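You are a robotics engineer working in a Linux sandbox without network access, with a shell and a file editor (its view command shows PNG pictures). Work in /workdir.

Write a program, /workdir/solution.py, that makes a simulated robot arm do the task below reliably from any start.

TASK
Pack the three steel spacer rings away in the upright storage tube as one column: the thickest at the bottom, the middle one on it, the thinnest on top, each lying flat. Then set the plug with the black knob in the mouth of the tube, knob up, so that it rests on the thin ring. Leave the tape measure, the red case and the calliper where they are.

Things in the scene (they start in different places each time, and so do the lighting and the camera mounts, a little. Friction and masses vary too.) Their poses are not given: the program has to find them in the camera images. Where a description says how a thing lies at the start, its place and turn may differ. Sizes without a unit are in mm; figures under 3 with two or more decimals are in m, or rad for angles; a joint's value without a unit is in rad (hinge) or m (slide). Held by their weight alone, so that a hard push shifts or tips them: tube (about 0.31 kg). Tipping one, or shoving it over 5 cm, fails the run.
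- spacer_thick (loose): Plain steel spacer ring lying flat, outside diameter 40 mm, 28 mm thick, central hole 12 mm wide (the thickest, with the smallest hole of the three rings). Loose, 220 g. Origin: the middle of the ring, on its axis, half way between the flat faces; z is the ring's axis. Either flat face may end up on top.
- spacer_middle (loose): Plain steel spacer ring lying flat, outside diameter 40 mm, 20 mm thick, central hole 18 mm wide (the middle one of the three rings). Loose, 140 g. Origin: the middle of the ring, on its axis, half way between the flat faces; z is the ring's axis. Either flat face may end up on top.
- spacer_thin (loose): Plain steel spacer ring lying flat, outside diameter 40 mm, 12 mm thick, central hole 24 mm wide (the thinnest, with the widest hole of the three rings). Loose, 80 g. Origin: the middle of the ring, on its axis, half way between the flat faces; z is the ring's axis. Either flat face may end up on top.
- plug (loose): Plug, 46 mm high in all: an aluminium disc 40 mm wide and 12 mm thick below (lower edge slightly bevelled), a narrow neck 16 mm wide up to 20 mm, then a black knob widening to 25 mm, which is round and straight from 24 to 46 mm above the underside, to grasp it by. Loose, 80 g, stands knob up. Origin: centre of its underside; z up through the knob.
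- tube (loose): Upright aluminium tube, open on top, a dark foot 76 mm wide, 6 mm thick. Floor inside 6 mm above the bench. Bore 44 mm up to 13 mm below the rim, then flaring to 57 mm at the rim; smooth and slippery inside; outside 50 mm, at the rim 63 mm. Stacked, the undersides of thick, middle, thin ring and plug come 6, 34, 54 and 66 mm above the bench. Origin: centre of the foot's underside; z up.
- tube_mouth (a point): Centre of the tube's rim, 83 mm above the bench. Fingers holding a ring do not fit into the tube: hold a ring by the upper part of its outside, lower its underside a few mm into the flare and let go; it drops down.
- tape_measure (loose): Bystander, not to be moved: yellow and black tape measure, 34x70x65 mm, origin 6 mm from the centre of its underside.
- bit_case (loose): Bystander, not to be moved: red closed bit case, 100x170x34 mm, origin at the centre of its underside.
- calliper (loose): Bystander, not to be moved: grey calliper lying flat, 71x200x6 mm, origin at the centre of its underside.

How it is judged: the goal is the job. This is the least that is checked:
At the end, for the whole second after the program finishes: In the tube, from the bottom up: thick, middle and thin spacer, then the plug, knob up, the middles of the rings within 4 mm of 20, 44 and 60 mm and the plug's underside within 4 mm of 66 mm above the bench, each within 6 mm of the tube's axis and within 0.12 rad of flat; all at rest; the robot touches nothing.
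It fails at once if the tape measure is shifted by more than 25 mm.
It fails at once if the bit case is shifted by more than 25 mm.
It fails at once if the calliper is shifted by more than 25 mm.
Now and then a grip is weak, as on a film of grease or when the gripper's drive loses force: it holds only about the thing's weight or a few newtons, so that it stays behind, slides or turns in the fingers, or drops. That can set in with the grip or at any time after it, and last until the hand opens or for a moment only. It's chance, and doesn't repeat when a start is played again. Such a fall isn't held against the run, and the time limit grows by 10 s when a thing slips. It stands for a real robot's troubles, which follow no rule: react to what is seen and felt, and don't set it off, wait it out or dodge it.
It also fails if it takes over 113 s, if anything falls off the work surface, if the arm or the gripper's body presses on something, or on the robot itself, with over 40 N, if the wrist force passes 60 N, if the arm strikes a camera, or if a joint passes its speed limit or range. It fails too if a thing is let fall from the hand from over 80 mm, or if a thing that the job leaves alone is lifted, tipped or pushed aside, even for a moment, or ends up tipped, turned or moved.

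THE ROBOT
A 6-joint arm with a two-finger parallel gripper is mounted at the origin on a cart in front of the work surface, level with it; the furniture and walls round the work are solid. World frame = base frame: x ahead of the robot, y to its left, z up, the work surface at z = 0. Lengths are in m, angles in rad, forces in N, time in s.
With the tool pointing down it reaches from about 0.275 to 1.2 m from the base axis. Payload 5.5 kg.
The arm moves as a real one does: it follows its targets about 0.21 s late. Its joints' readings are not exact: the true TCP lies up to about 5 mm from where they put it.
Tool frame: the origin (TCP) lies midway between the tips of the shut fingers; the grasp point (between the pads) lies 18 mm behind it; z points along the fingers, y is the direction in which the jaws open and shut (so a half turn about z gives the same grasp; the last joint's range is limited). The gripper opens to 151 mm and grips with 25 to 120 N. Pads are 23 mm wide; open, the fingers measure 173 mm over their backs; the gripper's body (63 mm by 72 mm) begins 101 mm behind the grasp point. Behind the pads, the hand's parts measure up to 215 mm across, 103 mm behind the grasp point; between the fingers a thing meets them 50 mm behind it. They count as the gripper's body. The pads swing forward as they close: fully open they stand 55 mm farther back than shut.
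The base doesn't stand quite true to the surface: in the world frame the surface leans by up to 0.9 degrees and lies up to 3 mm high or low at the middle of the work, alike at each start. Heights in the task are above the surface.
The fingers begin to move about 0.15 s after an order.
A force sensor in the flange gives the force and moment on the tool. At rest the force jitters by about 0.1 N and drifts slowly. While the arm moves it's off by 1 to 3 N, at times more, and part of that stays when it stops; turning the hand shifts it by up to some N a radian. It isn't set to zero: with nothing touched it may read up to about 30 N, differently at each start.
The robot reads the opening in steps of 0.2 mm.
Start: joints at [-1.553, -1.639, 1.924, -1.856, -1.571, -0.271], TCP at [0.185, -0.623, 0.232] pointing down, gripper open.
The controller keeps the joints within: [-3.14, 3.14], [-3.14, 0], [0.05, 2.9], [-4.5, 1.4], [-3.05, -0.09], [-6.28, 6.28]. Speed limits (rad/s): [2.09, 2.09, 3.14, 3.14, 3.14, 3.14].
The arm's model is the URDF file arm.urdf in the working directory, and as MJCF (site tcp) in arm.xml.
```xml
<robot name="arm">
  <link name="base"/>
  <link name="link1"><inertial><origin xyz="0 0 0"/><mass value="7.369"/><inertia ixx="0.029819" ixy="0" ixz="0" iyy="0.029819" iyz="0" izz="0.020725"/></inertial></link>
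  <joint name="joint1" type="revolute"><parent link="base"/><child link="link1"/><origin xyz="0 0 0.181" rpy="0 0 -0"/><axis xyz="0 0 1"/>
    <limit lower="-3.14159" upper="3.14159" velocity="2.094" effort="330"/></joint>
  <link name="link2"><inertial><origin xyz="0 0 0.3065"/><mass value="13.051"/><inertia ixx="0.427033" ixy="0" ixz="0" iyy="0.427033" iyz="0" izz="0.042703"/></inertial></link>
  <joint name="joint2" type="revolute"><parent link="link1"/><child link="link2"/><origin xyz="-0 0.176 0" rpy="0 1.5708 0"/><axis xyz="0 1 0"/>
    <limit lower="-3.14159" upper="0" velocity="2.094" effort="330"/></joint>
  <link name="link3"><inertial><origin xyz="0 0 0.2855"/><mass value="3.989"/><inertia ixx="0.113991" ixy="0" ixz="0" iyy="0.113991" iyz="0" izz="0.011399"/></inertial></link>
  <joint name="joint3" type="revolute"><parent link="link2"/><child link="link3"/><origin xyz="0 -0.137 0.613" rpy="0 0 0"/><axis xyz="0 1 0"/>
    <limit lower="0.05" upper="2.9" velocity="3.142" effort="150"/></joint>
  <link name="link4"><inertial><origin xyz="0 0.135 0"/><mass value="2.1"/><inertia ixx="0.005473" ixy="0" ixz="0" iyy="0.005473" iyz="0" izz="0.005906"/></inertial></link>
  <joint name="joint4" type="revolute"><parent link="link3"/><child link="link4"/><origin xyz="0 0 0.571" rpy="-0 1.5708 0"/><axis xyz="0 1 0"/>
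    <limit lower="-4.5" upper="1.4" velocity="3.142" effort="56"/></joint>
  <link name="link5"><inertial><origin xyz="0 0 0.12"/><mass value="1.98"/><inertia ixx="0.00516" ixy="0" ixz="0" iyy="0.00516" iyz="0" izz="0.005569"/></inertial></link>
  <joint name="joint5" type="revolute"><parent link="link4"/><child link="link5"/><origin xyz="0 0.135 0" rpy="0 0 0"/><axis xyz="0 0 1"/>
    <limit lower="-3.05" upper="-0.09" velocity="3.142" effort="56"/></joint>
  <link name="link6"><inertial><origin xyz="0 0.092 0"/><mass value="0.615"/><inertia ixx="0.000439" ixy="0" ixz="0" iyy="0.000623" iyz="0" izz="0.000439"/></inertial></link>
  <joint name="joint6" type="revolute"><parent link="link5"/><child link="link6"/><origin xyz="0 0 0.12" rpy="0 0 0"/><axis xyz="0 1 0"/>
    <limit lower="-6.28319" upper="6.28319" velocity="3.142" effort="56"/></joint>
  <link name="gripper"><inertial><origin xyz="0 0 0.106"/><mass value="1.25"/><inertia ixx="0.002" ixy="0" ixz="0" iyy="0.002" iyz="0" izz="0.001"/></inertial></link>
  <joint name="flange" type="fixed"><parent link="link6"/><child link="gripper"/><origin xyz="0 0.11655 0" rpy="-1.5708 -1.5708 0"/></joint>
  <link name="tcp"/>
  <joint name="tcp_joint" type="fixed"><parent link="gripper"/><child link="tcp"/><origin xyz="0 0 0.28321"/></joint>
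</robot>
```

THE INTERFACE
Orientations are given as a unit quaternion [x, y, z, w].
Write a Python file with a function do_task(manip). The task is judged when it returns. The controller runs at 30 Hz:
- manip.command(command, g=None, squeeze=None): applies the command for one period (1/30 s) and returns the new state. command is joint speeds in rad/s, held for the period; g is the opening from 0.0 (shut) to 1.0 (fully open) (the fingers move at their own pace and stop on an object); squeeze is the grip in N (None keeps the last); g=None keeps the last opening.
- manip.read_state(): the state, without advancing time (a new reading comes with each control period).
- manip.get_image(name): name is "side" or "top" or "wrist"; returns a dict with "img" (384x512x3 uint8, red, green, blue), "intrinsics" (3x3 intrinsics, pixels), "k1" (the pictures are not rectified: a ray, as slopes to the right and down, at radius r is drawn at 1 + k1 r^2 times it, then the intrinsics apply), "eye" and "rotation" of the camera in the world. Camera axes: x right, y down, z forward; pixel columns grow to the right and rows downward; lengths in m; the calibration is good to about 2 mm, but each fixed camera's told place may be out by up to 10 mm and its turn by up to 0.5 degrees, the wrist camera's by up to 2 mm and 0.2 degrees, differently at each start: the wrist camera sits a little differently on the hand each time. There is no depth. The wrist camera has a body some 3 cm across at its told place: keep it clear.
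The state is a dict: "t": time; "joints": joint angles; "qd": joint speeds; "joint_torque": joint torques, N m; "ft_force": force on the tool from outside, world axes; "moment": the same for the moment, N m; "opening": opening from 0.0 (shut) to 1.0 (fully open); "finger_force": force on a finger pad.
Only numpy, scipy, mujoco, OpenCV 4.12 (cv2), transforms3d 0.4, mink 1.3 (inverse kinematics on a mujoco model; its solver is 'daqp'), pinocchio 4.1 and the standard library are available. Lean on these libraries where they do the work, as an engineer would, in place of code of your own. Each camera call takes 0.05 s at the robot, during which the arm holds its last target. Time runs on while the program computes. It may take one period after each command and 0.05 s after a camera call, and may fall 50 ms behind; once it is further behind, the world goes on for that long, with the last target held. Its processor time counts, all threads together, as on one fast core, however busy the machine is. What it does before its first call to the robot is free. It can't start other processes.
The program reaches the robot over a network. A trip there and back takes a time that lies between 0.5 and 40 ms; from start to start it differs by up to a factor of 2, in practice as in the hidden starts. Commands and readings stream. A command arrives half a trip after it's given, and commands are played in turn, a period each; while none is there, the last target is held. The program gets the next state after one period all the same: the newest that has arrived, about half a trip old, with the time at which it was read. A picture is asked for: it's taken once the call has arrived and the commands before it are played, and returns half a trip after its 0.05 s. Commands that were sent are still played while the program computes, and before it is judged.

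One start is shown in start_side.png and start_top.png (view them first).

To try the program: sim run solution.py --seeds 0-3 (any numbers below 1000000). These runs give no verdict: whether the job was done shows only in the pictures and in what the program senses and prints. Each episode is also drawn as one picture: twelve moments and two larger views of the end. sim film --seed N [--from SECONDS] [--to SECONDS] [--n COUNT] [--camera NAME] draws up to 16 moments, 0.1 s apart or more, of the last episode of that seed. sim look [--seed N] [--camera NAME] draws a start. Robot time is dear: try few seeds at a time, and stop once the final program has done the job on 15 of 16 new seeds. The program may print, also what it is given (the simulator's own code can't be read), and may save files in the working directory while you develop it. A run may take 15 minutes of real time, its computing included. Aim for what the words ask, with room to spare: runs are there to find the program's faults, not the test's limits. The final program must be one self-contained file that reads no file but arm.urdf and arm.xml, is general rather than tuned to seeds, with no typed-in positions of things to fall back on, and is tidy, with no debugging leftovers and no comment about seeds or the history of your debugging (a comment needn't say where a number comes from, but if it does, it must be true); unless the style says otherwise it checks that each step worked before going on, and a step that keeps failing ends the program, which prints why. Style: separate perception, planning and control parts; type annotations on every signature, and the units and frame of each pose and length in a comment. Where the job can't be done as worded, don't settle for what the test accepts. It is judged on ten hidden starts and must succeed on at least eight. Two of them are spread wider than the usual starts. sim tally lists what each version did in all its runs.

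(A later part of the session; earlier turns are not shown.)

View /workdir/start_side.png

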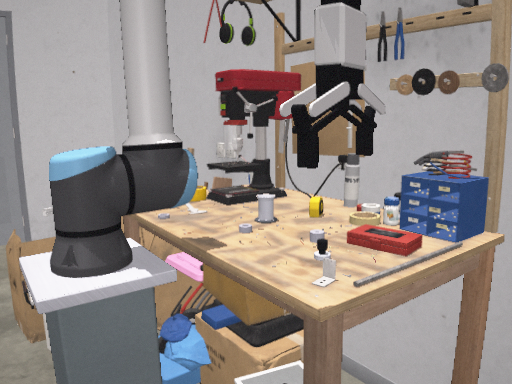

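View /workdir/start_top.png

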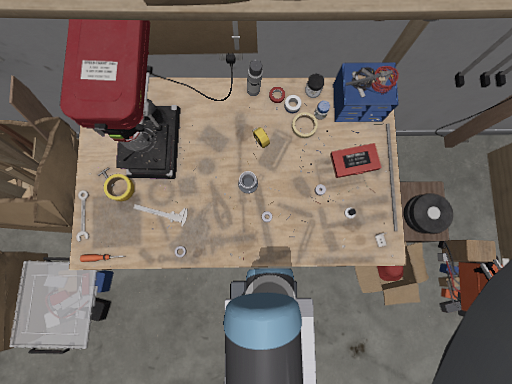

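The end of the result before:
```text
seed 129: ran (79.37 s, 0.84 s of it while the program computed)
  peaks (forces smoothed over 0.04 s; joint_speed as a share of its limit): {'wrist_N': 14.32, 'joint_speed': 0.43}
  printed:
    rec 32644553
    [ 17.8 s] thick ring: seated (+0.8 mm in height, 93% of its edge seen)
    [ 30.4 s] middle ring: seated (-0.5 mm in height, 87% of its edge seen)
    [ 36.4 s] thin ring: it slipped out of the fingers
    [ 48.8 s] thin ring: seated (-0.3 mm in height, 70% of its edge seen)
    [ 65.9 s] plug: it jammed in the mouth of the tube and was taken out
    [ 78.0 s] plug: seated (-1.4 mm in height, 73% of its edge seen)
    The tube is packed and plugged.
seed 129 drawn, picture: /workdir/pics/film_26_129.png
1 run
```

```bash
cd /workdir && awk 'length>120{print FILENAME": "FNR": "length}' solution.py; wc -l solution.py; sed -n 1,520p solution.py
```

```bash
cd /workdir && sed -n 521,1100p solution.py
```

```text
solution.py: 963: 123
1033 solution.py
"""Pack three spacer rings into the storage tube and close it with the plug.

The top camera says roughly where things are and what is in the way. The wrist camera then measures
each thing by its outline, checks how it sits in the fingers before it goes into the tube, and checks
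afterwards that it lies on its seat. A thing that slips is looked for and picked up again.

Lengths are in m, angles in rad, forces in N, times in s. "World" is the robot's base frame,
"tool" the TCP frame (z along the fingers, y along the jaws' travel, wrist camera on +x).
"""
from __future__ import annotations

from dataclasses import dataclass, field, replace
from typing import Any, Callable, Sequence

import cv2
import mink
import mujoco
import numpy as np
from numpy.typing import NDArray
from scipy import ndimage
from scipy.optimize import least_squares, linear_sum_assignment
from scipy.spatial import cKDTree
from scipy.spatial.transform import Rotation

Array = NDArray[np.floating]
UP = np.array([0.0, 0.0, 1.0])  # world


class StepFailed(Exception):
    """A step did not work, but may if tried again; the message says why."""


class GiveUp(Exception):
    """The job cannot be finished; the message says why."""


# ======================================================================================
# The things
# ======================================================================================

@dataclass(frozen=True)
class Shape:
    """A solid of revolution. Lengths in m; heights run along its axis from its underside."""

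    name: str
    parts: tuple[tuple[float, float, float], ...]  # cylinders: radius, bottom, top
    hole: float = 0.0  # radius of the through hole
    grip_width: float = 0.0  # diameter where it is gripped
    grip_height: float = 0.0  # height of the fingertips when it is gripped
    seat: float = 0.0  # height of its underside above the bench once it is packed

    @property
    def height(self) -> float:
        """Overall height, m."""
        return max(top for _, _, top in self.parts)

    @property
    def radius(self) -> float:
        """Largest radius, m."""
        return max(radius for radius, _, _ in self.parts)


THICK = Shape("thick ring", ((0.020, 0.0, 0.028),), 0.006, 0.040, 0.0120, 0.006)
MIDDLE = Shape("middle ring", ((0.020, 0.0, 0.020),), 0.009, 0.040, 0.0090, 0.034)
THIN = Shape("thin ring", ((0.020, 0.0, 0.012),), 0.012, 0.040, 0.0055, 0.054)
PLUG = Shape("plug", ((0.020, 0.001, 0.012), (0.008, 0.012, 0.024), (0.0125, 0.024, 0.046)),
             0.0, 0.025, 0.0260, 0.066)
TUBE = Shape("tube", ((0.038, 0.0, 0.006), (0.025, 0.006, 0.082), (0.0315, 0.082, 0.083)))
LOAD = (THICK, MIDDLE, THIN, PLUG)  # in packing order


@dataclass(frozen=True)
class Body:
    """A shape at a pose."""

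    shape: Shape
    base: Array  # centre of the underside, m, world
    axis: Array = field(default_factory=UP.copy)  # unit vector, world

    @staticmethod
    def on_side(shape: Shape, spot: Array, heading: float) -> Body:
        """The shape lying on the bench, its middle over `spot` (m, world), its top towards `heading` (rad)."""
        (foot_radius, _, foot_top), (head_radius, _, _) = shape.parts[0], shape.parts[-1]
        dip = np.arctan2(foot_radius - head_radius, shape.height - foot_top)
        axis = np.array([np.cos(heading) * np.cos(dip), np.sin(heading) * np.cos(dip), -np.sin(dip)])
        middle = spot + UP * (head_radius * np.cos(dip) + shape.height / 2 * np.sin(dip))
        return Body(shape, middle - axis * shape.height / 2, axis)

    @property
    def middle(self) -> Array:
        """The point half way up its axis, m, world."""
        return self.base + self.axis * self.shape.height / 2

    @property
    def upright(self) -> bool:
        return bool(self.axis[2] > 0.5)

    def ray_gap(self, eye: Array, rays: Array, parts: slice = slice(None)) -> Array:
        """By how much (m) each ray from `eye` (world) misses the solid; negative for a hit."""
        origin = eye - self.base
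        origin_h, rays_h = origin @ self.axis, rays @ self.axis
        rays_h = np.where(np.abs(rays_h) < 1e-6, 1e-6, rays_h)
        slope = rays / rays_h[..., None] - self.axis  # sideways travel per unit height
        start = origin - origin_h * (self.axis + slope)  # offset from the axis at height 0
        nearest = -np.sum(start * slope, -1) / (np.sum(slope * slope, -1) + 1e-12)

        def offset(height: Array | float) -> Array:
            return np.linalg.norm(start + slope * np.asarray(height)[..., None], axis=-1)

        gap = np.min([offset(np.clip(nearest, bottom, top)) - radius
                      for radius, bottom, top in self.shape.parts[parts]], axis=0)
        if self.shape.hole:
            through = self.shape.hole - np.maximum(offset(0.0), offset(self.shape.height))
            gap = np.maximum(gap, through)
        return gap


# ======================================================================================
# Perception
# ======================================================================================

GRID = 0.001  # m, cell size of rectified patches
LINK_ROWS, LINK_COLUMNS = slice(325, 360), np.r_[105:145, 320:360]  # wrist pixels on the fingers' links
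OUTLINE_SHRINK = 0.0004  # m, by how much the outlines in a wrist picture lie inside the solids


class View:
    """One picture with its camera.

    Hard shadows cross everything, so things are told from the bench by hue alone: `warmth`,
    (R - B) / (R + B), is near 0 on metal and well above it on wood, lit or shaded.
    """

    def __init__(self, shot: dict[str, Any], on_wrist: bool) -> None:
        self.rgb = np.asarray(shot["img"], np.float32)
        self.eye = np.asarray(shot["eye"], float)  # m, world
        self.rotation = Rotation.from_quat(shot["rotation"]).as_matrix()  # camera to world
        self.intrinsics = np.asarray(shot["intrinsics"], float)
        self.k1 = float(shot["k1"])
        self.light = self.rgb.max(axis=2)
        # A smudged lens spreads some light from the surroundings over everything, which tints dark
        # things like wood. A typical share of it is taken out.
        linear = cv2.pow(self.rgb / 255, 2.2)
        surround = cv2.resize(cv2.GaussianBlur(cv2.resize(linear, None, fx=0.25, fy=0.25), (0, 0), 6),
                              self.light.shape[::-1])
        red, _, blue = cv2.split(255 * cv2.pow(np.maximum(linear - 0.04 * surround, 0), 1 / 2.2))
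        warmth = (red - blue) / (red + blue + 10.0)
        if on_wrist:  # the hand's grey links show the tint of the light
            tint = np.median(warmth[LINK_ROWS, LINK_COLUMNS])
        else:  # the wood does
            tint = np.median(warmth[(warmth > 0.07) & (warmth < 0.2) & (self.light > 120)]) - 0.13
        self.warmth = warmth - np.float32(tint)
        brightness = self.light / np.percentile(self.light[::4, ::4], 85)
        # The dimmer a pixel, the warmer it may be and still count as metal; black counts at any hue.
        limit = np.maximum(np.interp(linear[..., 0] / (surround[..., 0] + 1e-4),
                                     [0.13, 0.18, 0.3, 0.7], [0.3, 0.08, 0.055, 0.035]),
                           np.interp(brightness, [0.15, 0.3], [0.3, 0.0]))
        self.metal = np.clip(0.5 + (limit - self.warmth) / 0.04, 0, 1).astype(np.float32)  # 0 on wood
        self.dark = np.clip((0.6 - brightness) / 0.15, 0, 1).astype(np.float32)

    def pixels(self, points: Array) -> Array:
        """Pixel (column, row) of world points (m)."""
        local = (points - self.eye) @ self.rotation
        slopes = local[..., :2] / local[..., 2:]
        radius2 = np.minimum(np.sum(slopes**2, -1, keepdims=True), 1.0)
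        return slopes * (1 + self.k1 * radius2) * np.diag(self.intrinsics)[:2] + self.intrinsics[:2, 2]

    def rays(self, pixels: Array) -> Array:
        """World directions of the rays through (n, 2) pixels."""
        slopes = cv2.undistortPoints(np.asarray(pixels, float)[:, None], self.intrinsics,
                                     np.array([self.k1, 0, 0, 0]))[:, 0]
        return np.c_[slopes, np.ones(len(slopes))] @ self.rotation.T

    def sample(self, channel: Array, points: Array) -> Array:
        """Values of a per-pixel channel at a 2D array of world points (m); 0 out of view."""
        return cv2.remap(channel, self.pixels(points).astype(np.float32), None, cv2.INTER_LINEAR)

    def outline(self, centre: Array, reach: float) -> Array:
        """Rays (world) along the borders of the wood within `reach` (m) of `centre` (m, world)."""
        mask = (self.metal > 0.5).astype(np.uint8)
        contours, _ = cv2.findContours(mask, cv2.RETR_LIST, cv2.CHAIN_APPROX_NONE)
        points = np.vstack(contours)[:, 0]
        limit = reach * self.intrinsics[0, 0] / np.linalg.norm(centre - self.eye)
        points = points[np.linalg.norm(points - self.pixels(centre), axis=1) < limit]
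        if not len(points):
            return np.empty((0, 3))
        smooth = cv2.GaussianBlur(mask.astype(np.float32), (0, 0), 1.5)
        inward = np.stack([cv2.Sobel(smooth, cv2.CV_32F, 1, 0), cv2.Sobel(smooth, cv2.CV_32F, 0, 1)], -1)
        outward = -inward[points[:, 1], points[:, 0]]
        outward /= np.linalg.norm(outward, axis=1, keepdims=True) + 1e-9
        # R - B grows linearly with a pixel's share of wood, so its rise marks the edge.
        steps = np.arange(-1.75, 2.8, 0.25)  # pixels
        line = (points[:, None] + steps[:, None] * outward[:, None]).astype(np.float32)
        wood = cv2.remap(1.03 * self.rgb[..., 0] - self.rgb[..., 2], line, None, cv2.INTER_LINEAR)
        rise = np.diff(wood, axis=1)
        rise = np.maximum(rise - 0.3 * rise.max(axis=1, keepdims=True), 0) + 1e-9
        shift = rise @ (steps[1:] - 0.125) / rise.sum(axis=1)
        return self.rays(points + outward * shift[:, None])


def level_grid(centre: Array, half: float, cell: float = GRID) -> Array:
    """A level square of world points (m) round `centre`; rows run along x, columns along y."""
    steps = np.arange(-round(half / cell), round(half / cell) + 1) * cell
    x, y = np.meshgrid(steps, steps, indexing="ij")
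    return centre + np.stack([x, y, np.zeros_like(x)], -1)


def match(view: View, guess: Body, search: float) -> tuple[Body, float]:
    """Slide `guess` up to `search` (m) over the bench; the best place and its score (1 is perfect)."""
    shape = guess.shape
    centre = guess.middle  # m, world
    half = np.hypot(shape.radius, shape.height / 2) + 0.008  # m
    rays = level_grid(centre, half) - view.eye
    blur = 0.4 * np.linalg.norm(centre - view.eye) / view.intrinsics[0, 0] / GRID

    def drawn(inside: Array) -> Array:
        return cv2.GaussianBlur(inside.astype(np.float32), (0, 0), blur)

    solid = guess.ray_gap(view.eye, rays) < 0
    filled = ndimage.binary_fill_holes(solid)
    border = ~filled & (ndimage.distance_transform_edt(~filled) * GRID < 0.006)
    weights = filled / filled.sum() + border / border.sum()
    tests = [(view.metal, drawn(solid), weights)]
    if shape is PLUG:  # the knob must be dark; its hue counts for less, as glare easily spoils it
        knob_gap = guess.ray_gap(view.eye, rays, slice(-1, None))
        weights[knob_gap < 0] *= 0.3
        core = knob_gap < -0.003
        tests.append((view.dark, drawn(solid), 0.3 * core / core.sum()))
    area = level_grid(centre, half + search)
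    error = sum(cv2.matchTemplate(view.sample(seen, area), expected, cv2.TM_SQDIFF,
                                  mask=np.sqrt(weight).astype(np.float32)) for seen, expected, weight in tests)
    best = np.array(np.unravel_index(np.argmin(error), error.shape))
    shift = (best - (np.array(error.shape) - 1) / 2) * GRID
    return replace(guess, base=guess.base + np.r_[shift, 0.0]), float(1 - error.min())


def match_on_side(view: View, shape: Shape, spot: Array) -> tuple[Body, float]:
    """Like `match`, for a thing that has toppled near `spot` (m, world, on the bench)."""
    def best(centre: Array, headings: Array, search: float) -> tuple[Body, float]:
        return max((match(view, Body.on_side(shape, centre, heading), search) for heading in headings),
                   key=lambda item: item[1])

    body, _ = best(spot, np.radians(np.arange(0, 360 if shape is PLUG else 180, 20)), 0.03)
    heading = np.arctan2(body.axis[1], body.axis[0])
    return best(np.r_[body.middle[:2], spot[2]], heading + np.radians(np.arange(-12, 13, 4)), 0.004)


def fit_outline(views: Sequence[View], pose: Callable[[Array], Body], count: int,
                gates: Sequence[float] = (0.003, 0.0018, 0.0012)) -> tuple[Array, float]:
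    """Fit the `count` parameters (m, starting at 0) of `pose` to the outlines in the views.

    Outline points count within each of `gates` (m) in turn. Returns the parameters and the
    share of the body's girth that was found, in the worst view.
    """
    values = np.zeros(count)
    body = pose(values)
    centre = body.middle  # m, world
    outlines = [view.outline(centre, body.shape.radius + body.shape.height / 3 + 0.01) for view in views]

    def gaps(trial: Array, rays: Sequence[Array]) -> list[Array]:
        posed = pose(trial)
        return [posed.ray_gap(view.eye, r) + OUTLINE_SHRINK for view, r in zip(views, rays)]

    for gate in gates:
        near = [r[np.abs(gap) < gate] for r, gap in zip(outlines, gaps(values, outlines))]
        if min(map(len, near)) < 20:
            return values, 0.0
        values = least_squares(lambda trial: np.concatenate(gaps(trial, near)) * 1e3, values, x_scale=1e-3,
                               loss="cauchy", f_scale=gate * 300, ftol=1e-4, max_nfev=15).x
    girth = 2 * np.pi * (body.shape.radius + body.shape.hole)
    return values, min(np.sum(np.abs(gap) < 0.0009) * np.linalg.norm(centre - view.eye)
                       / view.intrinsics[0, 0] / girth for view, gap in zip(views, gaps(values, outlines)))


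def refine(views: Sequence[View], guess: Body, free_height: bool = True) -> tuple[Body, float]:
    """The position that fits the outlines in wrist views, and the share of the outline found."""
    sight = guess.base - views[0].eye
    moves = np.array([[1, 0, 0], [0, 1, 0], sight / sight[2]])[:3 if free_height else 2]

    def pose(values: Array) -> Body:
        return replace(guess, base=guess.base + values @ moves)

    values, found = fit_outline(views, pose, len(moves))
    return pose(values), found


def measure_held(view: View, tool: Pose, expected: Body) -> tuple[Body, float]:
    """A held thing's pose and the share of its outline found.

    It may have slid down from `expected`, or turned about the line between the pads.
    """
    jaws = tool.rotation[:, 1]
    shape = expected.shape
    pivot = expected.base + UP * (shape.grip_height + shape.height) / 2  # m, world
    lever = 0.03  # m, turns the angle into a length

    def fit(slide: float, angle: float) -> tuple[Body, float]:
        def pose(values: Array) -> Body:
            turn = Rotation.from_rotvec(jaws * (angle + values[2] / lever))
            base = expected.base + values[0] * jaws - (slide + values[1]) * UP
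            return Body(shape, pivot + turn.apply(base - pivot), turn.apply(UP))

        values, found = fit_outline([view], pose, 3, gates=(0.004, 0.002, 0.001))
        return pose(values), found

    best = fit(0.0, 0.0)
    if best[1] < 0.5:
        best = max([best, fit(0.008, 0.0), fit(0.0, 0.35), fit(0.0, -0.35)], key=lambda item: item[1])
    return best


def find_in_bore(view: View, tube: Body, shape: Shape) -> tuple[Array, float]:
    """Look for the edge of a ring's hole, or of the plug's knob, at the level it has when seated.

    Both are darker inside than outside. Returns the apparent offset (m, world x and y) from the
    tube's axis and the share of the edge that was seen.
    """
    angles = np.linspace(0, 2 * np.pi, 64, endpoint=False)
    outward = np.c_[np.cos(angles), np.sin(angles), np.zeros_like(angles)]
    offsets = level_grid(np.zeros(3), 0.0039, 0.0003)
    radius = shape.hole or shape.grip_width / 2
    points = tube.base + (shape.seat + shape.height) * UP + offsets.reshape(-1, 1, 3) + radius * outward
    light = np.log(view.light + 10)

    def change(shift: float, way: Array) -> Array:
        at = points + shift * outward
        return view.sample(light, at + 0.0004 * way) - view.sample(light, at - 0.0004 * way)

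    rivals = np.max([change(-0.001, outward), change(0.001, outward),
                     3 * np.abs(change(0.0, np.cross(UP, outward)))], axis=0)
    shares = np.mean(change(0.0, outward) > np.maximum(rivals, 0.015), axis=1).reshape(offsets.shape[:2])
    best = np.unravel_index(np.argmax(ndimage.gaussian_filter(shares, 0.7)), shares.shape)
    return offsets[best][:2], float(shares[best])


def check_seat(slanting: View, steep: View, tube: Body, shape: Shape) -> tuple[float, float]:
    """How far (m) a thing lies above its seat, by parallax, and the share of its edge seen."""
    (first, seen_first), (second, seen_second) = (find_in_bore(view, tube, shape) for view in (slanting, steep))
    sights = [tube.base + (shape.seat + shape.height) * UP - view.eye for view in (slanting, steep)]
    parallax = sights[1][:2] / sights[1][2] - sights[0][:2] / sights[0][2]
    return float((first - second) @ parallax / (parallax @ parallax)), (seen_first + seen_second) / 2


class Survey:
    """The bench as the top camera shows it: where things may be, and what is in the way."""

    CELL = 0.003  # m
    CENTRE = np.array([0.6, 0.0, 0.015])  # m, world: middle of the mapped area
    HALF = 0.66  # m, half the side of the mapped area
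    REACH = (0.31, 0.86)  # m, from the base axis: where things are looked for

    def __init__(self, view: View) -> None:
        self.view = view
        self.points = level_grid(self.CENTRE, self.HALF, self.CELL)  # m, world
        self.metal = view.sample(view.metal, self.points)
        warmth = view.sample(view.warmth, self.points)
        distance = np.linalg.norm(self.points[..., :2], axis=-1)
        wood = (self.metal < 0.5) & (warmth < 0.24)
        plain_wood = wood & (warmth > 0.10)
        rows = self._longest_run(plain_wood.mean(axis=1) > 0.28)
        bench = np.zeros_like(wood)
        bench[rows, self._longest_run(plain_wood[rows].mean(axis=0) > 0.1)] = True
        red, green, blue = cv2.split(view.sample(view.rgb, self.points))
        yellow = (red - green < 0.28 * (red - blue)) & (warmth > 0.1)
        self.clutter = self._opened((~wood | yellow) & bench, 0.009)
        self.edge_distance = ndimage.distance_transform_edt(bench) * self.CELL  # m
        # Big dark or coloured patches are machines and furniture, which may stand tall.
        dark = view.sample(view.dark, self.points) > np.where(plain_wood, 0.99, 0.2)
        solid = (~wood | dark) & bench & (distance > 0.55)
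        tall = self._opened(~self._opened(~solid, 0.02), 0.135, cv2.MORPH_RECT)
        self.tall_distance = ndimage.distance_transform_edt(~tall) * self.CELL  # m
        self.workspace = bench & (self.tall_distance > 0.015) & (distance > self.REACH[0]) & (distance < self.REACH[1])

    @staticmethod
    def _longest_run(flags: Array) -> slice:
        """The longest stretch of set flags, short gaps bridged."""
        labels, _ = ndimage.label(flags | ndimage.binary_closing(flags, np.ones(9)))
        return max((run for run, in ndimage.find_objects(labels)), key=lambda run: run.stop - run.start)

    def _kernel(self, width: float, form: int = cv2.MORPH_ELLIPSE) -> Array:
        size = int(round(width / self.CELL)) | 1
        return cv2.getStructuringElement(form, (size, size))

    def _opened(self, mask: Array, width: float, form: int = cv2.MORPH_ELLIPSE) -> Array:
        """The mask without its parts narrower than `width` (m)."""
        return cv2.morphologyEx(mask.astype(np.uint8), cv2.MORPH_OPEN, self._kernel(width, form)) > 0

    def _mean(self, values: Array, width: float) -> Array:
        """Means over discs of diameter `width` (m)."""
        disc = self._kernel(width).astype(np.float32)
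        return cv2.filter2D(values, -1, disc / disc.sum())

    def _peaks(self, values: Array, least: float) -> Array:
        """The places (m, world, at height 0) of the local maxima above `least`, the highest first."""
        peaks = (values == ndimage.maximum_filter(values, 11)) & (values > least) & self.workspace
        return self.points[peaks][np.argsort(-values[peaks])] * [1, 1, 0]

    def shift(self, offset: Array) -> None:
        """Move the map by `offset` (m, world) to make up for the top camera's calibration."""
        self.points = self.points + offset
        self.view.eye = self.view.eye + offset

    def _at(self, values: Array, points: Array) -> Array:
        """A map's values at (n, 3) world points (m)."""
        cells = (points[:, :2] - self.points[0, 0, :2]) / self.CELL
        return ndimage.map_coordinates(values, cells.T, order=1, mode="nearest")

    def room(self, points: Array) -> float:
        """The least level distance (m) from world points (m) to a machine or furniture."""
        return float(self._at(self.tall_distance, points).min())

    def margin(self, points: Array) -> float:
        """The least level distance (m) from world points (m) to the bench's edge; 0 beyond it."""
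        return float(self._at(self.edge_distance, points).min())

    def clutter_round(self, spot: Array, own_radius: float) -> cKDTree:
        """All that lies on the bench (m, world x and y), but for what is within `own_radius` (m) of `spot`."""
        points = self.points[self.clutter][:, :2]
        return cKDTree(points[np.linalg.norm(points - spot[:2], axis=1) > own_radius])

    def places(self, shapes: Sequence[Shape]) -> dict[Shape, list[Array]]:
        """For each shape the places (m, world) where it may stand, the likeliest first."""
        spots = self._peaks(np.maximum(self._mean(self.metal, 0.040) - self._mean(self.metal, 0.064),
                                       self._mean(self.metal, 0.076) - self._mean(self.metal, 0.120)), 0.18)
        found = [[match(self.view, Body(shape, spot), 0.012) for spot in spots] for shape in shapes]
        scores = np.array([[score for _, score in row] for row in found])
        ranks = scores.copy()
        ranks[linear_sum_assignment(scores, maximize=True)] += 1
        return {shape: [found[i][j][0].base for j in np.argsort(-ranks[i])[:4] if scores[i, j] > 0.5]
                for i, shape in enumerate(shapes)}

    def arrivals(self, earlier: Survey) -> list[Array]:
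        """The places (m, world) that show metal which the earlier survey did not, the clearest first."""
        return list(self._peaks(self._mean(self.metal - earlier.metal, 0.040), 0.2)[:2])


# ======================================================================================
# Planning
# ======================================================================================

FULL_OPENING = 0.151  # m
FINGER_LINK = 0.080  # m, length of the links on which the pads swing
PAD_WIDTH = 0.023  # m
APPROACH_OPENING = 0.056  # m
RELEASE_OPENING = 0.066  # m
TOUCH_OFFSET = 0.0016  # m, by how much the fingertips touch things above their triangulated height
PAD_GIVE = 0.003  # m, by how much the opening reads under the width of a gripped thing
CAMERA_OFFSET = 0.083  # m, tool x
LOOK_BACK = 0.070  # m, along tool -x: brings the wrist camera nearly over a thing
TRAVEL_HEIGHT = 0.122  # m, of the TCP above the bench
RIM_CLEARANCE = 0.0027  # m, of the fingertips above the rim when they let go
SEAT_CLEARANCE = 0.005  # m, of the plug above the thin ring when it is let go
RIGHTING_TURN = np.radians(80)  # rad, turns a toppled thing far enough to settle upright
WANTED_ROOM = 0.045  # m, between the hand and tall things
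MIN_REACH, MAX_REACH = 0.29, 0.88  # m, of the TCP from the base axis

# The hand seen from above at the approach opening, as discs: centres (m, tool x and y), radius (m).
BODY = ([(0.0, 0.0)], 0.045)
LINKS = ([(x, y) for x in (-0.012, 0.012) for y in (-0.054, 0.054)], 0.012)
FINGERTIPS = ([(x, y) for x in (-0.006, 0.006) for y in (-0.033, 0.033)], 0.007)
CAMERA = ([(CAMERA_OFFSET, 0.0)], 0.018)


@dataclass(frozen=True)
class Pose:
    """A pose of the tool, with the jaws' travel level."""

    position: Array  # TCP, m, world
    yaw: float  # rad, heading of tool x in the world
    lean: float = 0.0  # rad, about tool y: 0 points down, more swings the fingers towards the heading

    @property
    def rotation(self) -> Array:
        """Tool to world."""
        return Rotation.from_euler("ZY", [self.yaw, -self.lean]).as_matrix() @ np.diag([1.0, -1.0, -1.0])

    def at_height(self, z: float) -> Pose:
        """The same pose with the TCP at world height `z` (m)."""
        return replace(self, position=np.r_[self.position[:2], z])

    def backed(self, distance: float) -> Pose:
        """The same pose moved by `distance` (m) along tool -x."""
        return replace(self, position=self.position - distance * self.rotation[:, 0])

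    def polar(self) -> Array:
        """Distance (m) and bearing (rad) from the base axis, height (m), yaw off the bearing and lean (rad)."""
        x, y, z = self.position
        return np.array([np.hypot(x, y), np.arctan2(y, x), z, self.yaw - np.arctan2(y, x), self.lean])

    @staticmethod
    def from_polar(polar: Array) -> Pose:
        """The inverse of `polar`."""
        distance, bearing, z, turn, lean = polar
        return Pose(np.array([distance * np.cos(bearing), distance * np.sin(bearing), z]), bearing + turn, lean)


def tip_setback(opening: float) -> float:
    """How far (m) the fingertips stand behind the TCP at an opening (m)."""
    return FINGER_LINK - float(np.sqrt(FINGER_LINK**2 - (opening / 2) ** 2))


def shortfall(room: float, wanted: float) -> float:
    """The cost of having less `room` than `wanted` (m): 0 with enough, 1 with none."""
    return max(0.0, 1 - room / wanted) ** 2


def hand_points(poses: Sequence[Pose], offsets: Sequence[tuple[float, float]]) -> Array:
    """World points (m) at the offsets (m, tool x and y) from each of the downward poses."""
    tcp = np.array([pose.position for pose in poses])
    ahead = np.array([[np.cos(pose.yaw), np.sin(pose.yaw), 0.0] for pose in poses])
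    return np.vstack([tcp + x * ahead + y * np.cross(ahead, UP) for x, y in offsets])


def hand_room(survey: Survey, poses: Sequence[Pose]) -> Array:
    """The least level gaps (m) to tall things of the hand's body, links and camera, over the poses."""
    return np.array([survey.room(hand_points(poses, offsets)) - radius for offsets, radius in (BODY, LINKS, CAMERA)])


def choose_approach(survey: Survey, shape: Shape, spot: Array, preferred_turn: float,
                    shunned: Sequence[float]) -> Pose:
```

```text
    """Where to look at a thing at `spot` (m, world) from, with the yaw that leaves most room to work on it.

    `preferred_turn` (rad) is the yaw off the bearing to stay close to; `shunned` are yaws
    (rad, world) that have failed. The pose is at the spot's height.
    """
    clutter = survey.clutter_round(spot, 0.06 if shape is TUBE else shape.radius + 0.009)
    bearing = np.arctan2(spot[1], spot[0])

    def gap(pose: Pose, offsets: Sequence[tuple[float, float]], radius: float = 0.0) -> float:
        return float(clutter.query(hand_points([pose], offsets)[:, :2])[0].min()) - radius

    def cost(turn: float, back: float) -> float:
        pose = Pose(spot, bearing + turn)
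        looking = pose.backed(back)
        total = 0.03 * (turn - preferred_turn) ** 2 + 0.02 * turn**2 + 0.5 * (back < LOOK_BACK)
        total += sum(np.cos(pose.yaw - yaw) ** 8 for yaw in shunned)
        total += sum(10.0 * shortfall(room, 0.02) + 3.0 * shortfall(room, WANTED_ROOM)
                     for room in hand_room(survey, [pose, looking]))
        total += 10.0 * (not MIN_REACH < looking.polar()[0] < MAX_REACH)
        if shape is TUBE:  # the hand pauses at `looking` with its load, and wants bare bench below and behind it
            behind = looking.backed(0.04)
            return (total + 3.0 * shortfall(survey.margin(behind.position[None]), 0.06)
                    + shortfall(gap(looking, [(0.0, 0.0)]), 0.035) + shortfall(gap(behind, [(0.0, 0.0)]), 0.045))
        tips = gap(pose, *FINGERTIPS)
        return (total + 8.0 * shortfall(tips, 0.012) + 2.0 * shortfall(tips, 0.03)
                + 1.5 * shortfall(gap(pose, *LINKS), 0.02) + shortfall(gap(pose, [(0.035, 0.0)]), 0.03))

    options = [(turn, back) for turn in np.radians(np.arange(-180, 181, 10))
               for back in ((LOOK_BACK,) if shape is TUBE else (LOOK_BACK, 0.0))]
    turn, back = min(options, key=lambda option: cost(*option))
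    return Pose(spot, bearing + turn).backed(back)


def plan_righting(survey: Survey, body: Body, bench_z: float) -> tuple[Pose, Pose]:
    """Where to grip a toppled thing and where to let it go upright; `bench_z` (m, world) is the bench's height.

    The hand leans one way to grip it and the other way to set it down.
    """
    shape = body.shape
    _, bottom, top = shape.parts[-1]
    held = body.base + body.axis * (bottom + top) / 2  # m, world: comes between the pads
    clutter = survey.clutter_round(body.middle, 0.038)
    setback = tip_setback(shape.grip_width - PAD_GIVE)

    def cost(pose: Pose) -> float:
        x, y, z = pose.rotation.T
        low_parts = [pose.position - back * z + side * y for back in (0.0, 0.04, 0.08, 0.12, 0.16)
                     for side in (-0.035, 0.0, 0.035) if back * -z[2] < 0.125]
        wrist = pose.position - 0.40 * z
        high_parts = np.array([pose.position - 0.22 * z + CAMERA_OFFSET * x, pose.position - 0.22 * z, wrist])
        return (shortfall(clutter.query(np.array(low_parts)[:, :2])[0].min(), 0.04)
                + 3 * shortfall(survey.room(high_parts), 0.13)
                + 10 * (not 0.38 < np.linalg.norm(wrist[:2]) < 0.9))

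    def gripping(point: Array, yaw: float, lean: float, depth: float) -> Pose:
        pose = Pose(point, yaw, lean)
        return replace(pose, position=point + (depth + setback) * pose.rotation[:, 2])

    bearing = np.arctan2(held[1], held[0])
    options = []
    for way in ((1,) if shape is PLUG else (1, -1)):
        turn = np.angle(way * complex(*body.axis[:2]) * np.exp(-1j * bearing))
        for lean in np.radians([-40, -30, -20]):
            spare = held[2] - bench_z - 0.005 - PAD_WIDTH / 2 * np.sin(-lean)  # m, under the pads' corners
            depth = min(spare / np.cos(lean), 0.010)
            grasp = gripping(held + TOUCH_OFFSET * UP, bearing + turn, lean, depth)
            options.append((cost(grasp) + 0.3 * lean + 0.01 * turn**2, grasp, depth))
    _, grasp, depth = min(options, key=lambda option: option[0])

    slant = np.arccos(body.axis[2]) - RIGHTING_TURN  # rad, what is left when it is let go
    height = max((bottom + top) / 2 * np.cos(slant) + shape.radius * np.sin(slant) + 0.006, 0.024)
    set_downs = [gripping(Pose.from_polar(np.array([reach, place, bench_z + height, 0, 0])).position,
                          place + turn, grasp.lean + RIGHTING_TURN, depth)
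                 for reach in (0.46, 0.52, 0.58, 0.64) for place in np.radians(np.arange(-35, 36, 7))
                 for turn in np.radians([-90, 90])]
    return grasp, min(set_downs, key=lambda pose: cost(pose) + 0.2 * np.linalg.norm(pose.position - held)
                      + 0.01 * abs(pose.yaw - grasp.yaw))


def route(survey: Survey, start: Pose, goal: Pose) -> list[Pose]:
    """Poses that lead from `start` to `goal`, drawn in towards the base if tall things are in the way."""
    ends = np.array([start.polar(), goal.polar()])
    wanted = np.minimum(WANTED_ROOM, hand_room(survey, [start, goal]) - 0.005)
    options = []
    for limit in np.arange(ends[:, 0].max(), 0.4, -0.04):
        vias = [Pose.from_polar(np.r_[limit, end[1:]]) for end in ends if end[0] > limit + 1e-6]
        spare = np.min(hand_room(survey, plan_path(start, [*vias, goal], 0.08, 1.0)) - wanted)
        if spare >= 0:
            return [*vias, goal]
        options.append((spare, vias))
    return [*max(options, key=lambda option: option[0], default=(0.0, []))[1], goal]


def plan_path(start: Pose, goals: Sequence[Pose], period: float, pace: float) -> list[Pose]:
    """Poses, one per `period` (s), through the goals with rounded corners; `pace` scales the speed.

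    Legs run straight in polar coordinates, which keeps the hand away from the base.
    """
    corners = np.array([pose.polar() for pose in (start, *goals)])
    legs = np.diff(corners, axis=0)
    lengths = np.sqrt(legs[:, 0] ** 2 + (legs[:, 1] * corners[1:, 0]) ** 2 + legs[:, 2] ** 2)
    durations = np.max([lengths / 0.30, np.sqrt(lengths / 0.22), np.abs(legs[:, 1]) / 0.7,
                        np.abs(legs[:, 3]) / 1.1, np.sqrt(np.abs(legs[:, 3]) / 1.5),
                        np.abs(legs[:, 4]) / 0.55], axis=0) / pace + period
    overlaps = 0.35 * np.minimum(durations[:-1], durations[1:])
    starts = np.r_[0.0, np.cumsum(durations[:-1] - overlaps)]
    times = np.arange(1, np.ceil((starts[-1] + durations[-1]) / period) + 1) * period
    phase = np.clip((times[:, None] - starts) / durations, 0, 1)
    progress = phase**3 * (10 - 15 * phase + 6 * phase**2)
    return [Pose.from_polar(polar) for polar in corners[0] + progress @ legs]


# ======================================================================================
# Control
# ======================================================================================

class Robot:
    """Moves the tool and the fingers, and takes pictures."""

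    PERIOD = 1 / 30  # s
    SPEED_LIMITS = 0.85 * np.array([2.09, 2.09, 3.14, 3.14, 3.14, 3.14])  # rad/s

    def __init__(self, manip: Any) -> None:
        model = mujoco.MjModel.from_xml_path("arm.xml")
        self.kinematics = mink.Configuration(model)
        self.tcp_task = mink.FrameTask("tcp", "site", position_cost=1.0, orientation_cost=1.0)
        self.manip = manip
        self.state = manip.read_state()
        self.joints = np.array(self.state["joints"], float)  # rad, commanded
        self.target = self.pose()
        self.jaws, self.squeeze = 1.0, 40.0  # commanded: share of the full opening; N
        self.gripped_at = 0.0  # m, the opening after the last grip

    def pose(self) -> Pose:
        """The tool's position and yaw by the joint readings."""
        self.kinematics.update(np.asarray(self.state["joints"], float))
        frame = self.kinematics.get_transform_frame_to_world("tcp", "site").as_matrix()
        return Pose(frame[:3, 3].copy(), float(np.arctan2(frame[1, 0], frame[0, 0])))

    @property
    def opening(self) -> float:
        """Gap between the pads, m."""
        return self.state["opening"] * FULL_OPENING

    def step(self, pose: Pose) -> None:
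        """Command `pose` for one period."""
        self.kinematics.update(self.joints)
        self.tcp_task.set_target(mink.SE3.from_rotation_and_translation(
            mink.SO3.from_matrix(pose.rotation), pose.position))
        speeds = mink.solve_ik(self.kinematics, [self.tcp_task], self.PERIOD, "daqp", damping=1e-6)
        speeds /= max(1.0, np.max(np.abs(speeds) / self.SPEED_LIMITS))
        self.state = self.manip.command(speeds, g=self.jaws, squeeze=self.squeeze)
        self.joints = self.joints + speeds * self.PERIOD
        self.target = pose

    def hold(self, duration: float) -> None:
        """Stay for `duration` (s)."""
        for _ in range(round(duration / self.PERIOD)):
            self.step(self.target)

    def move(self, *goals: Pose, pace: float = 1.0, stop: Callable[[], bool] = lambda: False) -> bool:
        """Move through the goals and come to rest; False if `stop` cut the move short."""
        for pose in plan_path(self.target, goals, self.PERIOD, pace):
            self.step(pose)
            if stop():
                return False
        for _ in range(20):
            self.step(self.target)
            if stop():
                return False
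            if np.linalg.norm(self.pose().position - self.target.position) < 0.0004:
                break
        return True

    def move_guarded(self, goal: Pose, pace: float, limit: float = 8.0) -> bool:
        """Move down to `goal`; on meeting more than `limit` (N), spring back up and return False."""
        rest = np.array(self.state["ft_force"])
        if self.move(goal, pace=pace, stop=lambda: np.linalg.norm(self.state["ft_force"] - rest) > limit):
            return True
        here = self.pose().position
        self.step(replace(self.target, position=here + 0.003 * UP))
        self.hold(0.3)
        return False

    def set_opening(self, opening: float) -> None:
        """Start the fingers towards an opening (m)."""
        self.jaws = opening / FULL_OPENING

    def grip(self, squeeze: float) -> None:
        """Close the fingers with `squeeze` (N)."""
        self.jaws, self.squeeze = 0.0, squeeze
        self.wait_for_fingers()
        self.gripped_at = self.opening

    def lost_grip(self) -> bool:
        """Whether the fingers have closed further since they gripped: the thing is gone."""
        return self.opening < max(self.gripped_at / 2, self.gripped_at - 0.015)

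    def release(self, opening: float) -> None:
        """Open the fingers to `opening` (m)."""
        self.set_opening(opening)
        self.wait_for_fingers()

    def wait_for_fingers(self) -> None:
        """Stay until the fingers have stopped."""
        self.hold(0.3)
        for _ in range(45):
            before = self.opening
            self.hold(0.1)
            if abs(self.opening - before) < 0.0005:
                break

    def look(self, camera: str = "wrist") -> View:
        """Take a picture."""
        return View(self.manip.get_image(camera), on_wrist=camera == "wrist")


# ======================================================================================
# The job
# ======================================================================================

@dataclass(frozen=True)
class Sighting:
    """A thing as first seen by the wrist camera, from travelling height."""

    body: Body
    yaw: float  # rad, world: of the tool, with room to grip
    view: View


class Packer:
    """Runs the steps of the job, checks each, and starts a thing over when one goes wrong."""

    ATTEMPTS = 6  # per thing
    CARRY_PACE = 0.65  # slow enough that a thing that drops does not tumble away

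    def __init__(self, robot: Robot) -> None:
        self.robot = robot
        self.home = robot.target  # out of the top camera's way
        self.survey = self.first_survey = Survey(robot.look("top"))
        self.places = self.survey.places((TUBE, *LOAD))  # m, world: where to look for each thing
        self.skew = np.zeros(3)  # m, world: from the top camera's positions to the wrist camera's
        self.tube = Body(TUBE, np.zeros(3))  # until measured; only its height is used before that
        self.tube_yaw = 0.0  # rad, world
        self.jaw_centre = 0.0  # m, tool y: where the wrist camera sees a thing that the jaws have centred
        self.unpacked = list(LOAD)
        self.shunned: list[float] = []  # rad, world: yaws at which the present thing was not gripped

    def run(self) -> None:
        """Do the whole job; raises `GiveUp` if a step keeps failing."""
        self.measure_tube()
        for shape in LOAD:
            self.shunned = []
            for _ in range(self.ATTEMPTS):
                try:
                    self.pack(shape)
                    break
                except StepFailed as failure:
                    self.report(f"{shape.name}: {failure}")
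            else:
                raise GiveUp(f"the {shape.name} was not packed in {self.ATTEMPTS} attempts")
            self.unpacked.remove(shape)

    def report(self, text: str) -> None:
        print(f"[{self.robot.state['t']:5.1f} s] {text}")

    # ---- getting about ----

    def hover(self, spot: Array, yaw: float) -> Pose:
        """The pose at travelling height over `spot` (m, world), with `yaw` (rad, world)."""
        return Pose(np.r_[spot[:2], self.tube.base[2] + TRAVEL_HEIGHT], yaw)

    def travel(self, goal: Pose, pace: float = 1.0, stop: Callable[[], bool] = lambda: False) -> bool:
        """Rise to the height of `goal` and go there; False if `stop` cut the move short."""
        here = self.robot.target
        raised = Pose(here.position, here.yaw).at_height(goal.position[2])
        rise = [here.at_height(raised.position[2])] if here.position[2] < raised.position[2] - 0.005 else []
        if abs(here.lean) > 0.01:
            rise.append(raised)
        return self.robot.move(*rise, *route(self.survey, [here, *rise][-1], goal), pace=pace, stop=stop)

    # ---- finding ----

    def sight(self, shape: Shape, spot: Array, least_score: float) -> Sighting | None:
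        """Look down on `spot` (m, world) for a thing, upright or on its side."""
        robot = self.robot
        robot.set_opening(RELEASE_OPENING if shape is TUBE else APPROACH_OPENING)
        spot = np.r_[spot[:2], self.tube.base[2]]
        for search in (0.05, 0.015):
            approach = choose_approach(self.survey, shape, spot, robot.target.polar()[3], self.shunned)
            self.travel(self.hover(approach.position, approach.yaw))
            view = robot.look()
            body, score = match(view, Body(shape, spot), search)
            centred = np.linalg.norm(body.base - spot) < 0.028
            spot = body.base
            if centred or score < 0.5:
                break
        rival = 0.0
        if shape is not TUBE:
            rival = max((match(view, replace(body, shape=other), 0.004)[1]
                         for other in self.unpacked if other is not shape), default=0.0)
            if max(score, rival) < 0.88:
                body, score = max((body, score), match_on_side(view, shape, spot), key=lambda item: item[1])
        if score < max(least_score, rival):
            return None
        self.places[shape] = [body.middle]
        return Sighting(body, approach.yaw, view)

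    def find(self, shape: Shape) -> Sighting | None:
        """Try the likely places in turn, and survey the bench again if none has the thing."""
        for spot in self.places[shape]:
            if sighting := self.sight(shape, spot, 0.8):
                return sighting
        self.report(f"{shape.name}: searching the bench again")
        self.travel(self.home)
        self.survey = Survey(self.robot.look("top"))
        self.survey.shift(self.skew)
        self.places = self.survey.places((TUBE, *self.unpacked))
        # What has newly arrived can only be ours, so it need not stand free of its neighbours.
        trials = [(spot, 0.6) for spot in self.survey.arrivals(self.first_survey)]
        for spot, least_score in trials + [(spot, 0.75) for spot in self.places[shape]]:
            in_tube = shape is not TUBE and np.linalg.norm(spot[:2] - self.tube.base[:2]) < 0.035
            if not in_tube and (sighting := self.sight(shape, spot, least_score)):
                return sighting
        return None

    def measure_tube(self) -> None:
        """Triangulate the tube, and true the survey by it."""
        surveyed = self.places[TUBE]
        for _ in range(3):
            sighting = self.find(TUBE)
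            if sighting is None:
                raise GiveUp("the tube was not found")
            self.tube, found = self.triangulate(sighting, TRAVEL_HEIGHT)
            self.tube_yaw = sighting.yaw
            if found > 0.35:
                break
            self.shunned.append(sighting.yaw)
        else:
            raise GiveUp("the tube's outline could not be made out")
        shifts = [(self.tube.base - spot) * [1, 1, 0] for spot in surveyed]
        self.skew = next((shift for shift in shifts if np.linalg.norm(shift) < 0.035), self.skew)
        self.survey.shift(self.skew)
        self.places = {shape: [spot + self.skew for spot in spots] for shape, spots in self.places.items()}

    def triangulate(self, sighting: Sighting, height: float) -> tuple[Body, float]:
        """Take a second view with the TCP `height` (m) over a thing's underside, and `refine` by both."""
        body, _ = refine([sighting.view], sighting.body)
        above = self.hover(body.base, sighting.yaw)
        self.robot.move(above, above.at_height(body.base[2] + height))
        return refine([sighting.view, self.robot.look()], body)

    def track_tube(self, steep: View) -> None:
        """Follow the tube, which the drop of a ring may jolt along."""
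        tube, score = match(steep, self.tube, 0.03)
        tube, found = refine([steep], tube, free_height=False)
        if score < 0.6 or found < 0.3:
            raise GiveUp("the tube no longer stands where it was")
        self.tube = tube

    def turn_at_tube(self) -> None:
        """Work at the tube with another yaw from now on, for another background and other shadows."""
        turn = self.hover(self.tube.base, self.tube_yaw).polar()[3]
        self.tube_yaw = choose_approach(self.survey, TUBE, self.tube.base, turn, [self.tube_yaw]).yaw

    # ---- handling ----

    def pack(self, shape: Shape) -> None:
        """One attempt to get a thing from the bench onto its seat."""
        sighting = self.find(shape)
        if sighting is None:
            if self.is_seated(shape):  # it may have slipped straight into the tube
                return
            raise GiveUp(f"the {shape.name} is neither on its seat nor to be found on the bench")
        if not sighting.body.upright:
            self.set_upright(sighting.body)
            raise StepFailed("it lay on its side and was turned up")
        body = self.pick(sighting)
        grasp = self.robot.target
        if not self.insert(body, grasp):
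            self.put_back(shape, grasp, shape.height + 0.008)
            raise StepFailed("it shifted in the fingers and was put back")
        if self.is_seated(shape):
            return
        if self.grip_jammed():
            self.put_back(shape, grasp, 0.048)
            raise StepFailed("it jammed in the mouth of the tube and was taken out")
        self.places[shape] = []
        raise StepFailed("it is not on its seat in the tube")

    def close_on(self, shape: Shape, grasp: Pose) -> None:
        """Go down to `grasp` and close the fingers on a thing."""
        robot = self.robot
        robot.set_opening(shape.grip_width + 0.012)
        self.shunned.append(grasp.yaw)
        if not robot.move_guarded(grasp, 0.7):
            raise StepFailed("the fingers met something on the way down")
        # The plug goes down close to its seat; a light grip gives way should it touch.
        robot.grip(25.0 if shape is PLUG else 40.0)
        closed_to = robot.opening
        if abs(closed_to + PAD_GIVE - shape.grip_width) > 0.005:
            robot.release(APPROACH_OPENING)
            raise StepFailed(f"the fingers closed to {closed_to * 1e3:.0f} mm")
        self.shunned.pop()

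    def carry(self, shape: Shape, goal: Pose) -> None:
        """Take the held thing to `goal`; if it drops, note where to look for it."""
        over_rim = self.tube.base[2] + TUBE.height + shape.height + 0.002  # m, world: even if it slides down
        if not self.travel(goal.at_height(max(goal.position[2], over_rim)), self.CARRY_PACE, self.robot.lost_grip):
            self.places[shape] = [self.robot.pose().position]
            self.robot.release(APPROACH_OPENING)
            raise StepFailed("it slipped out of the fingers")

    def pick(self, sighting: Sighting) -> Body:
        """Grip an upright thing by its upper part; returns its pose as measured."""
        shape = sighting.body.shape
        body, found = self.triangulate(sighting, shape.height + 0.008)
        if found < 0.25:
            self.shunned.append(sighting.yaw)
            raise StepFailed("its outline could not be made out")
        height = shape.grip_height + TOUCH_OFFSET - tip_setback(shape.grip_width - PAD_GIVE)  # m, of the TCP
        jaws = Pose(body.base, sighting.yaw).rotation[:, 1]
        self.close_on(shape, Pose(body.base + height * UP - self.jaw_centre * jaws, sighting.yaw))
        return body

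    def insert(self, body: Body, grasp: Pose) -> bool:
        """Let the thing gripped at `grasp` go in the tube's mouth; False if it is still in the hand."""
        robot, shape = self.robot, body.shape
        for _ in range(2):
            self.carry(shape, self.hover(self.tube.base, self.tube_yaw).backed(LOOK_BACK))
            view, tool = robot.look(), robot.pose()
            self.track_tube(view)
            expected = Body(shape, tool.position + self.jaw_centre * tool.rotation[:, 1]
                            + (body.base[2] - grasp.position[2]) * UP)
            held, found = measure_held(view, tool, expected)
            if found < 0.3:
                self.turn_at_tube()
                continue
            if held.axis[2] < np.cos(0.12):
                return False
            self.jaw_centre = (held.base - tool.position) @ tool.rotation[:, 1]
            slide = expected.base[2] - held.base[2]  # m
            height = max(TUBE.height + RIM_CLEARANCE - shape.grip_height, shape.seat + SEAT_CLEARANCE)  # m, over the bench
            underside = self.tube.base + (height - min(slide, 0.002)) * UP  # m, world
            release = Pose(underside + tool.position - held.base, self.tube_yaw)
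            above = release.at_height(robot.target.position[2])
            if robot.move(above, release.at_height(release.position[2] + 0.012), stop=robot.lost_grip):
                robot.move_guarded(release, 0.4)
            if robot.lost_grip() or robot.pose().position[2] < release.position[2] + 0.005:
                robot.release(RELEASE_OPENING)
                return True
        return False

    def is_seated(self, shape: Shape) -> bool:
        """Look into the tube, with the hand and its shadow turned for a second try."""
        robot = self.robot
        for _ in range(2):
            over = self.hover(self.tube.base, self.tube_yaw)
            self.travel(over)
            slanting = robot.look()
            robot.move(over.backed(LOOK_BACK))
            steep = robot.look()
            self.track_tube(steep)
            excess, seen = check_seat(slanting, steep, self.tube, shape)
            if seen > 0.39 and abs(excess) < 0.006:
                self.report(f"{shape.name}: seated ({excess * 1e3:+.1f} mm in height, {seen:.0%} of its edge seen)")
                return True
            self.turn_at_tube()
        return False

    # ---- mishaps ----

    def put_back(self, shape: Shape, grasp: Pose, height: float) -> None:
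        """Let the held thing go over `grasp`, where the bench is free, with the TCP `height` (m) above it."""
        self.carry(shape, self.hover(grasp.position, grasp.yaw))
        self.robot.move_guarded(grasp.at_height(self.tube.base[2] + height), 0.7)
        self.robot.release(RELEASE_OPENING)
        self.places[shape] = [grasp.position]

    def grip_jammed(self) -> bool:
        """Close the fingers just above the rim; True if something that sticks out is now held."""
        robot = self.robot
        over = self.hover(self.tube.base, self.tube_yaw)
        self.travel(over)
        if robot.move_guarded(over.at_height(self.tube.base[2] + TUBE.height + RIM_CLEARANCE + TOUCH_OFFSET), 0.5):
            robot.grip(40.0)
            if robot.opening > 0.007:
                return True
        robot.release(APPROACH_OPENING)
        return False

    def set_upright(self, body: Body) -> None:
        """Turn a toppled thing upright and set it down at a free place."""
        robot, shape = self.robot, body.shape
        grasp, set_down = plan_righting(self.survey, body, self.tube.base[2])
        above = self.hover(grasp.position, grasp.yaw)
        self.travel(above)
        robot.move(replace(above, lean=grasp.lean), grasp.at_height(grasp.position[2] + 0.025))
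        self.close_on(shape, grasp)
        self.carry(shape, self.hover(set_down.position, set_down.yaw))
        robot.move(set_down.at_height(robot.target.position[2]), set_down.at_height(set_down.position[2] + 0.015))
        robot.move_guarded(set_down, 0.5)
        robot.release(APPROACH_OPENING)
        self.places[shape] = [set_down.position]


def do_task(manip: Any) -> None:
    """Pack the tube, or print why that was not possible."""
    try:
        Packer(Robot(manip)).run()
        print("The tube is packed and plugged.")
    except GiveUp as failure:
        print(f"Giving up: {failure}")
```

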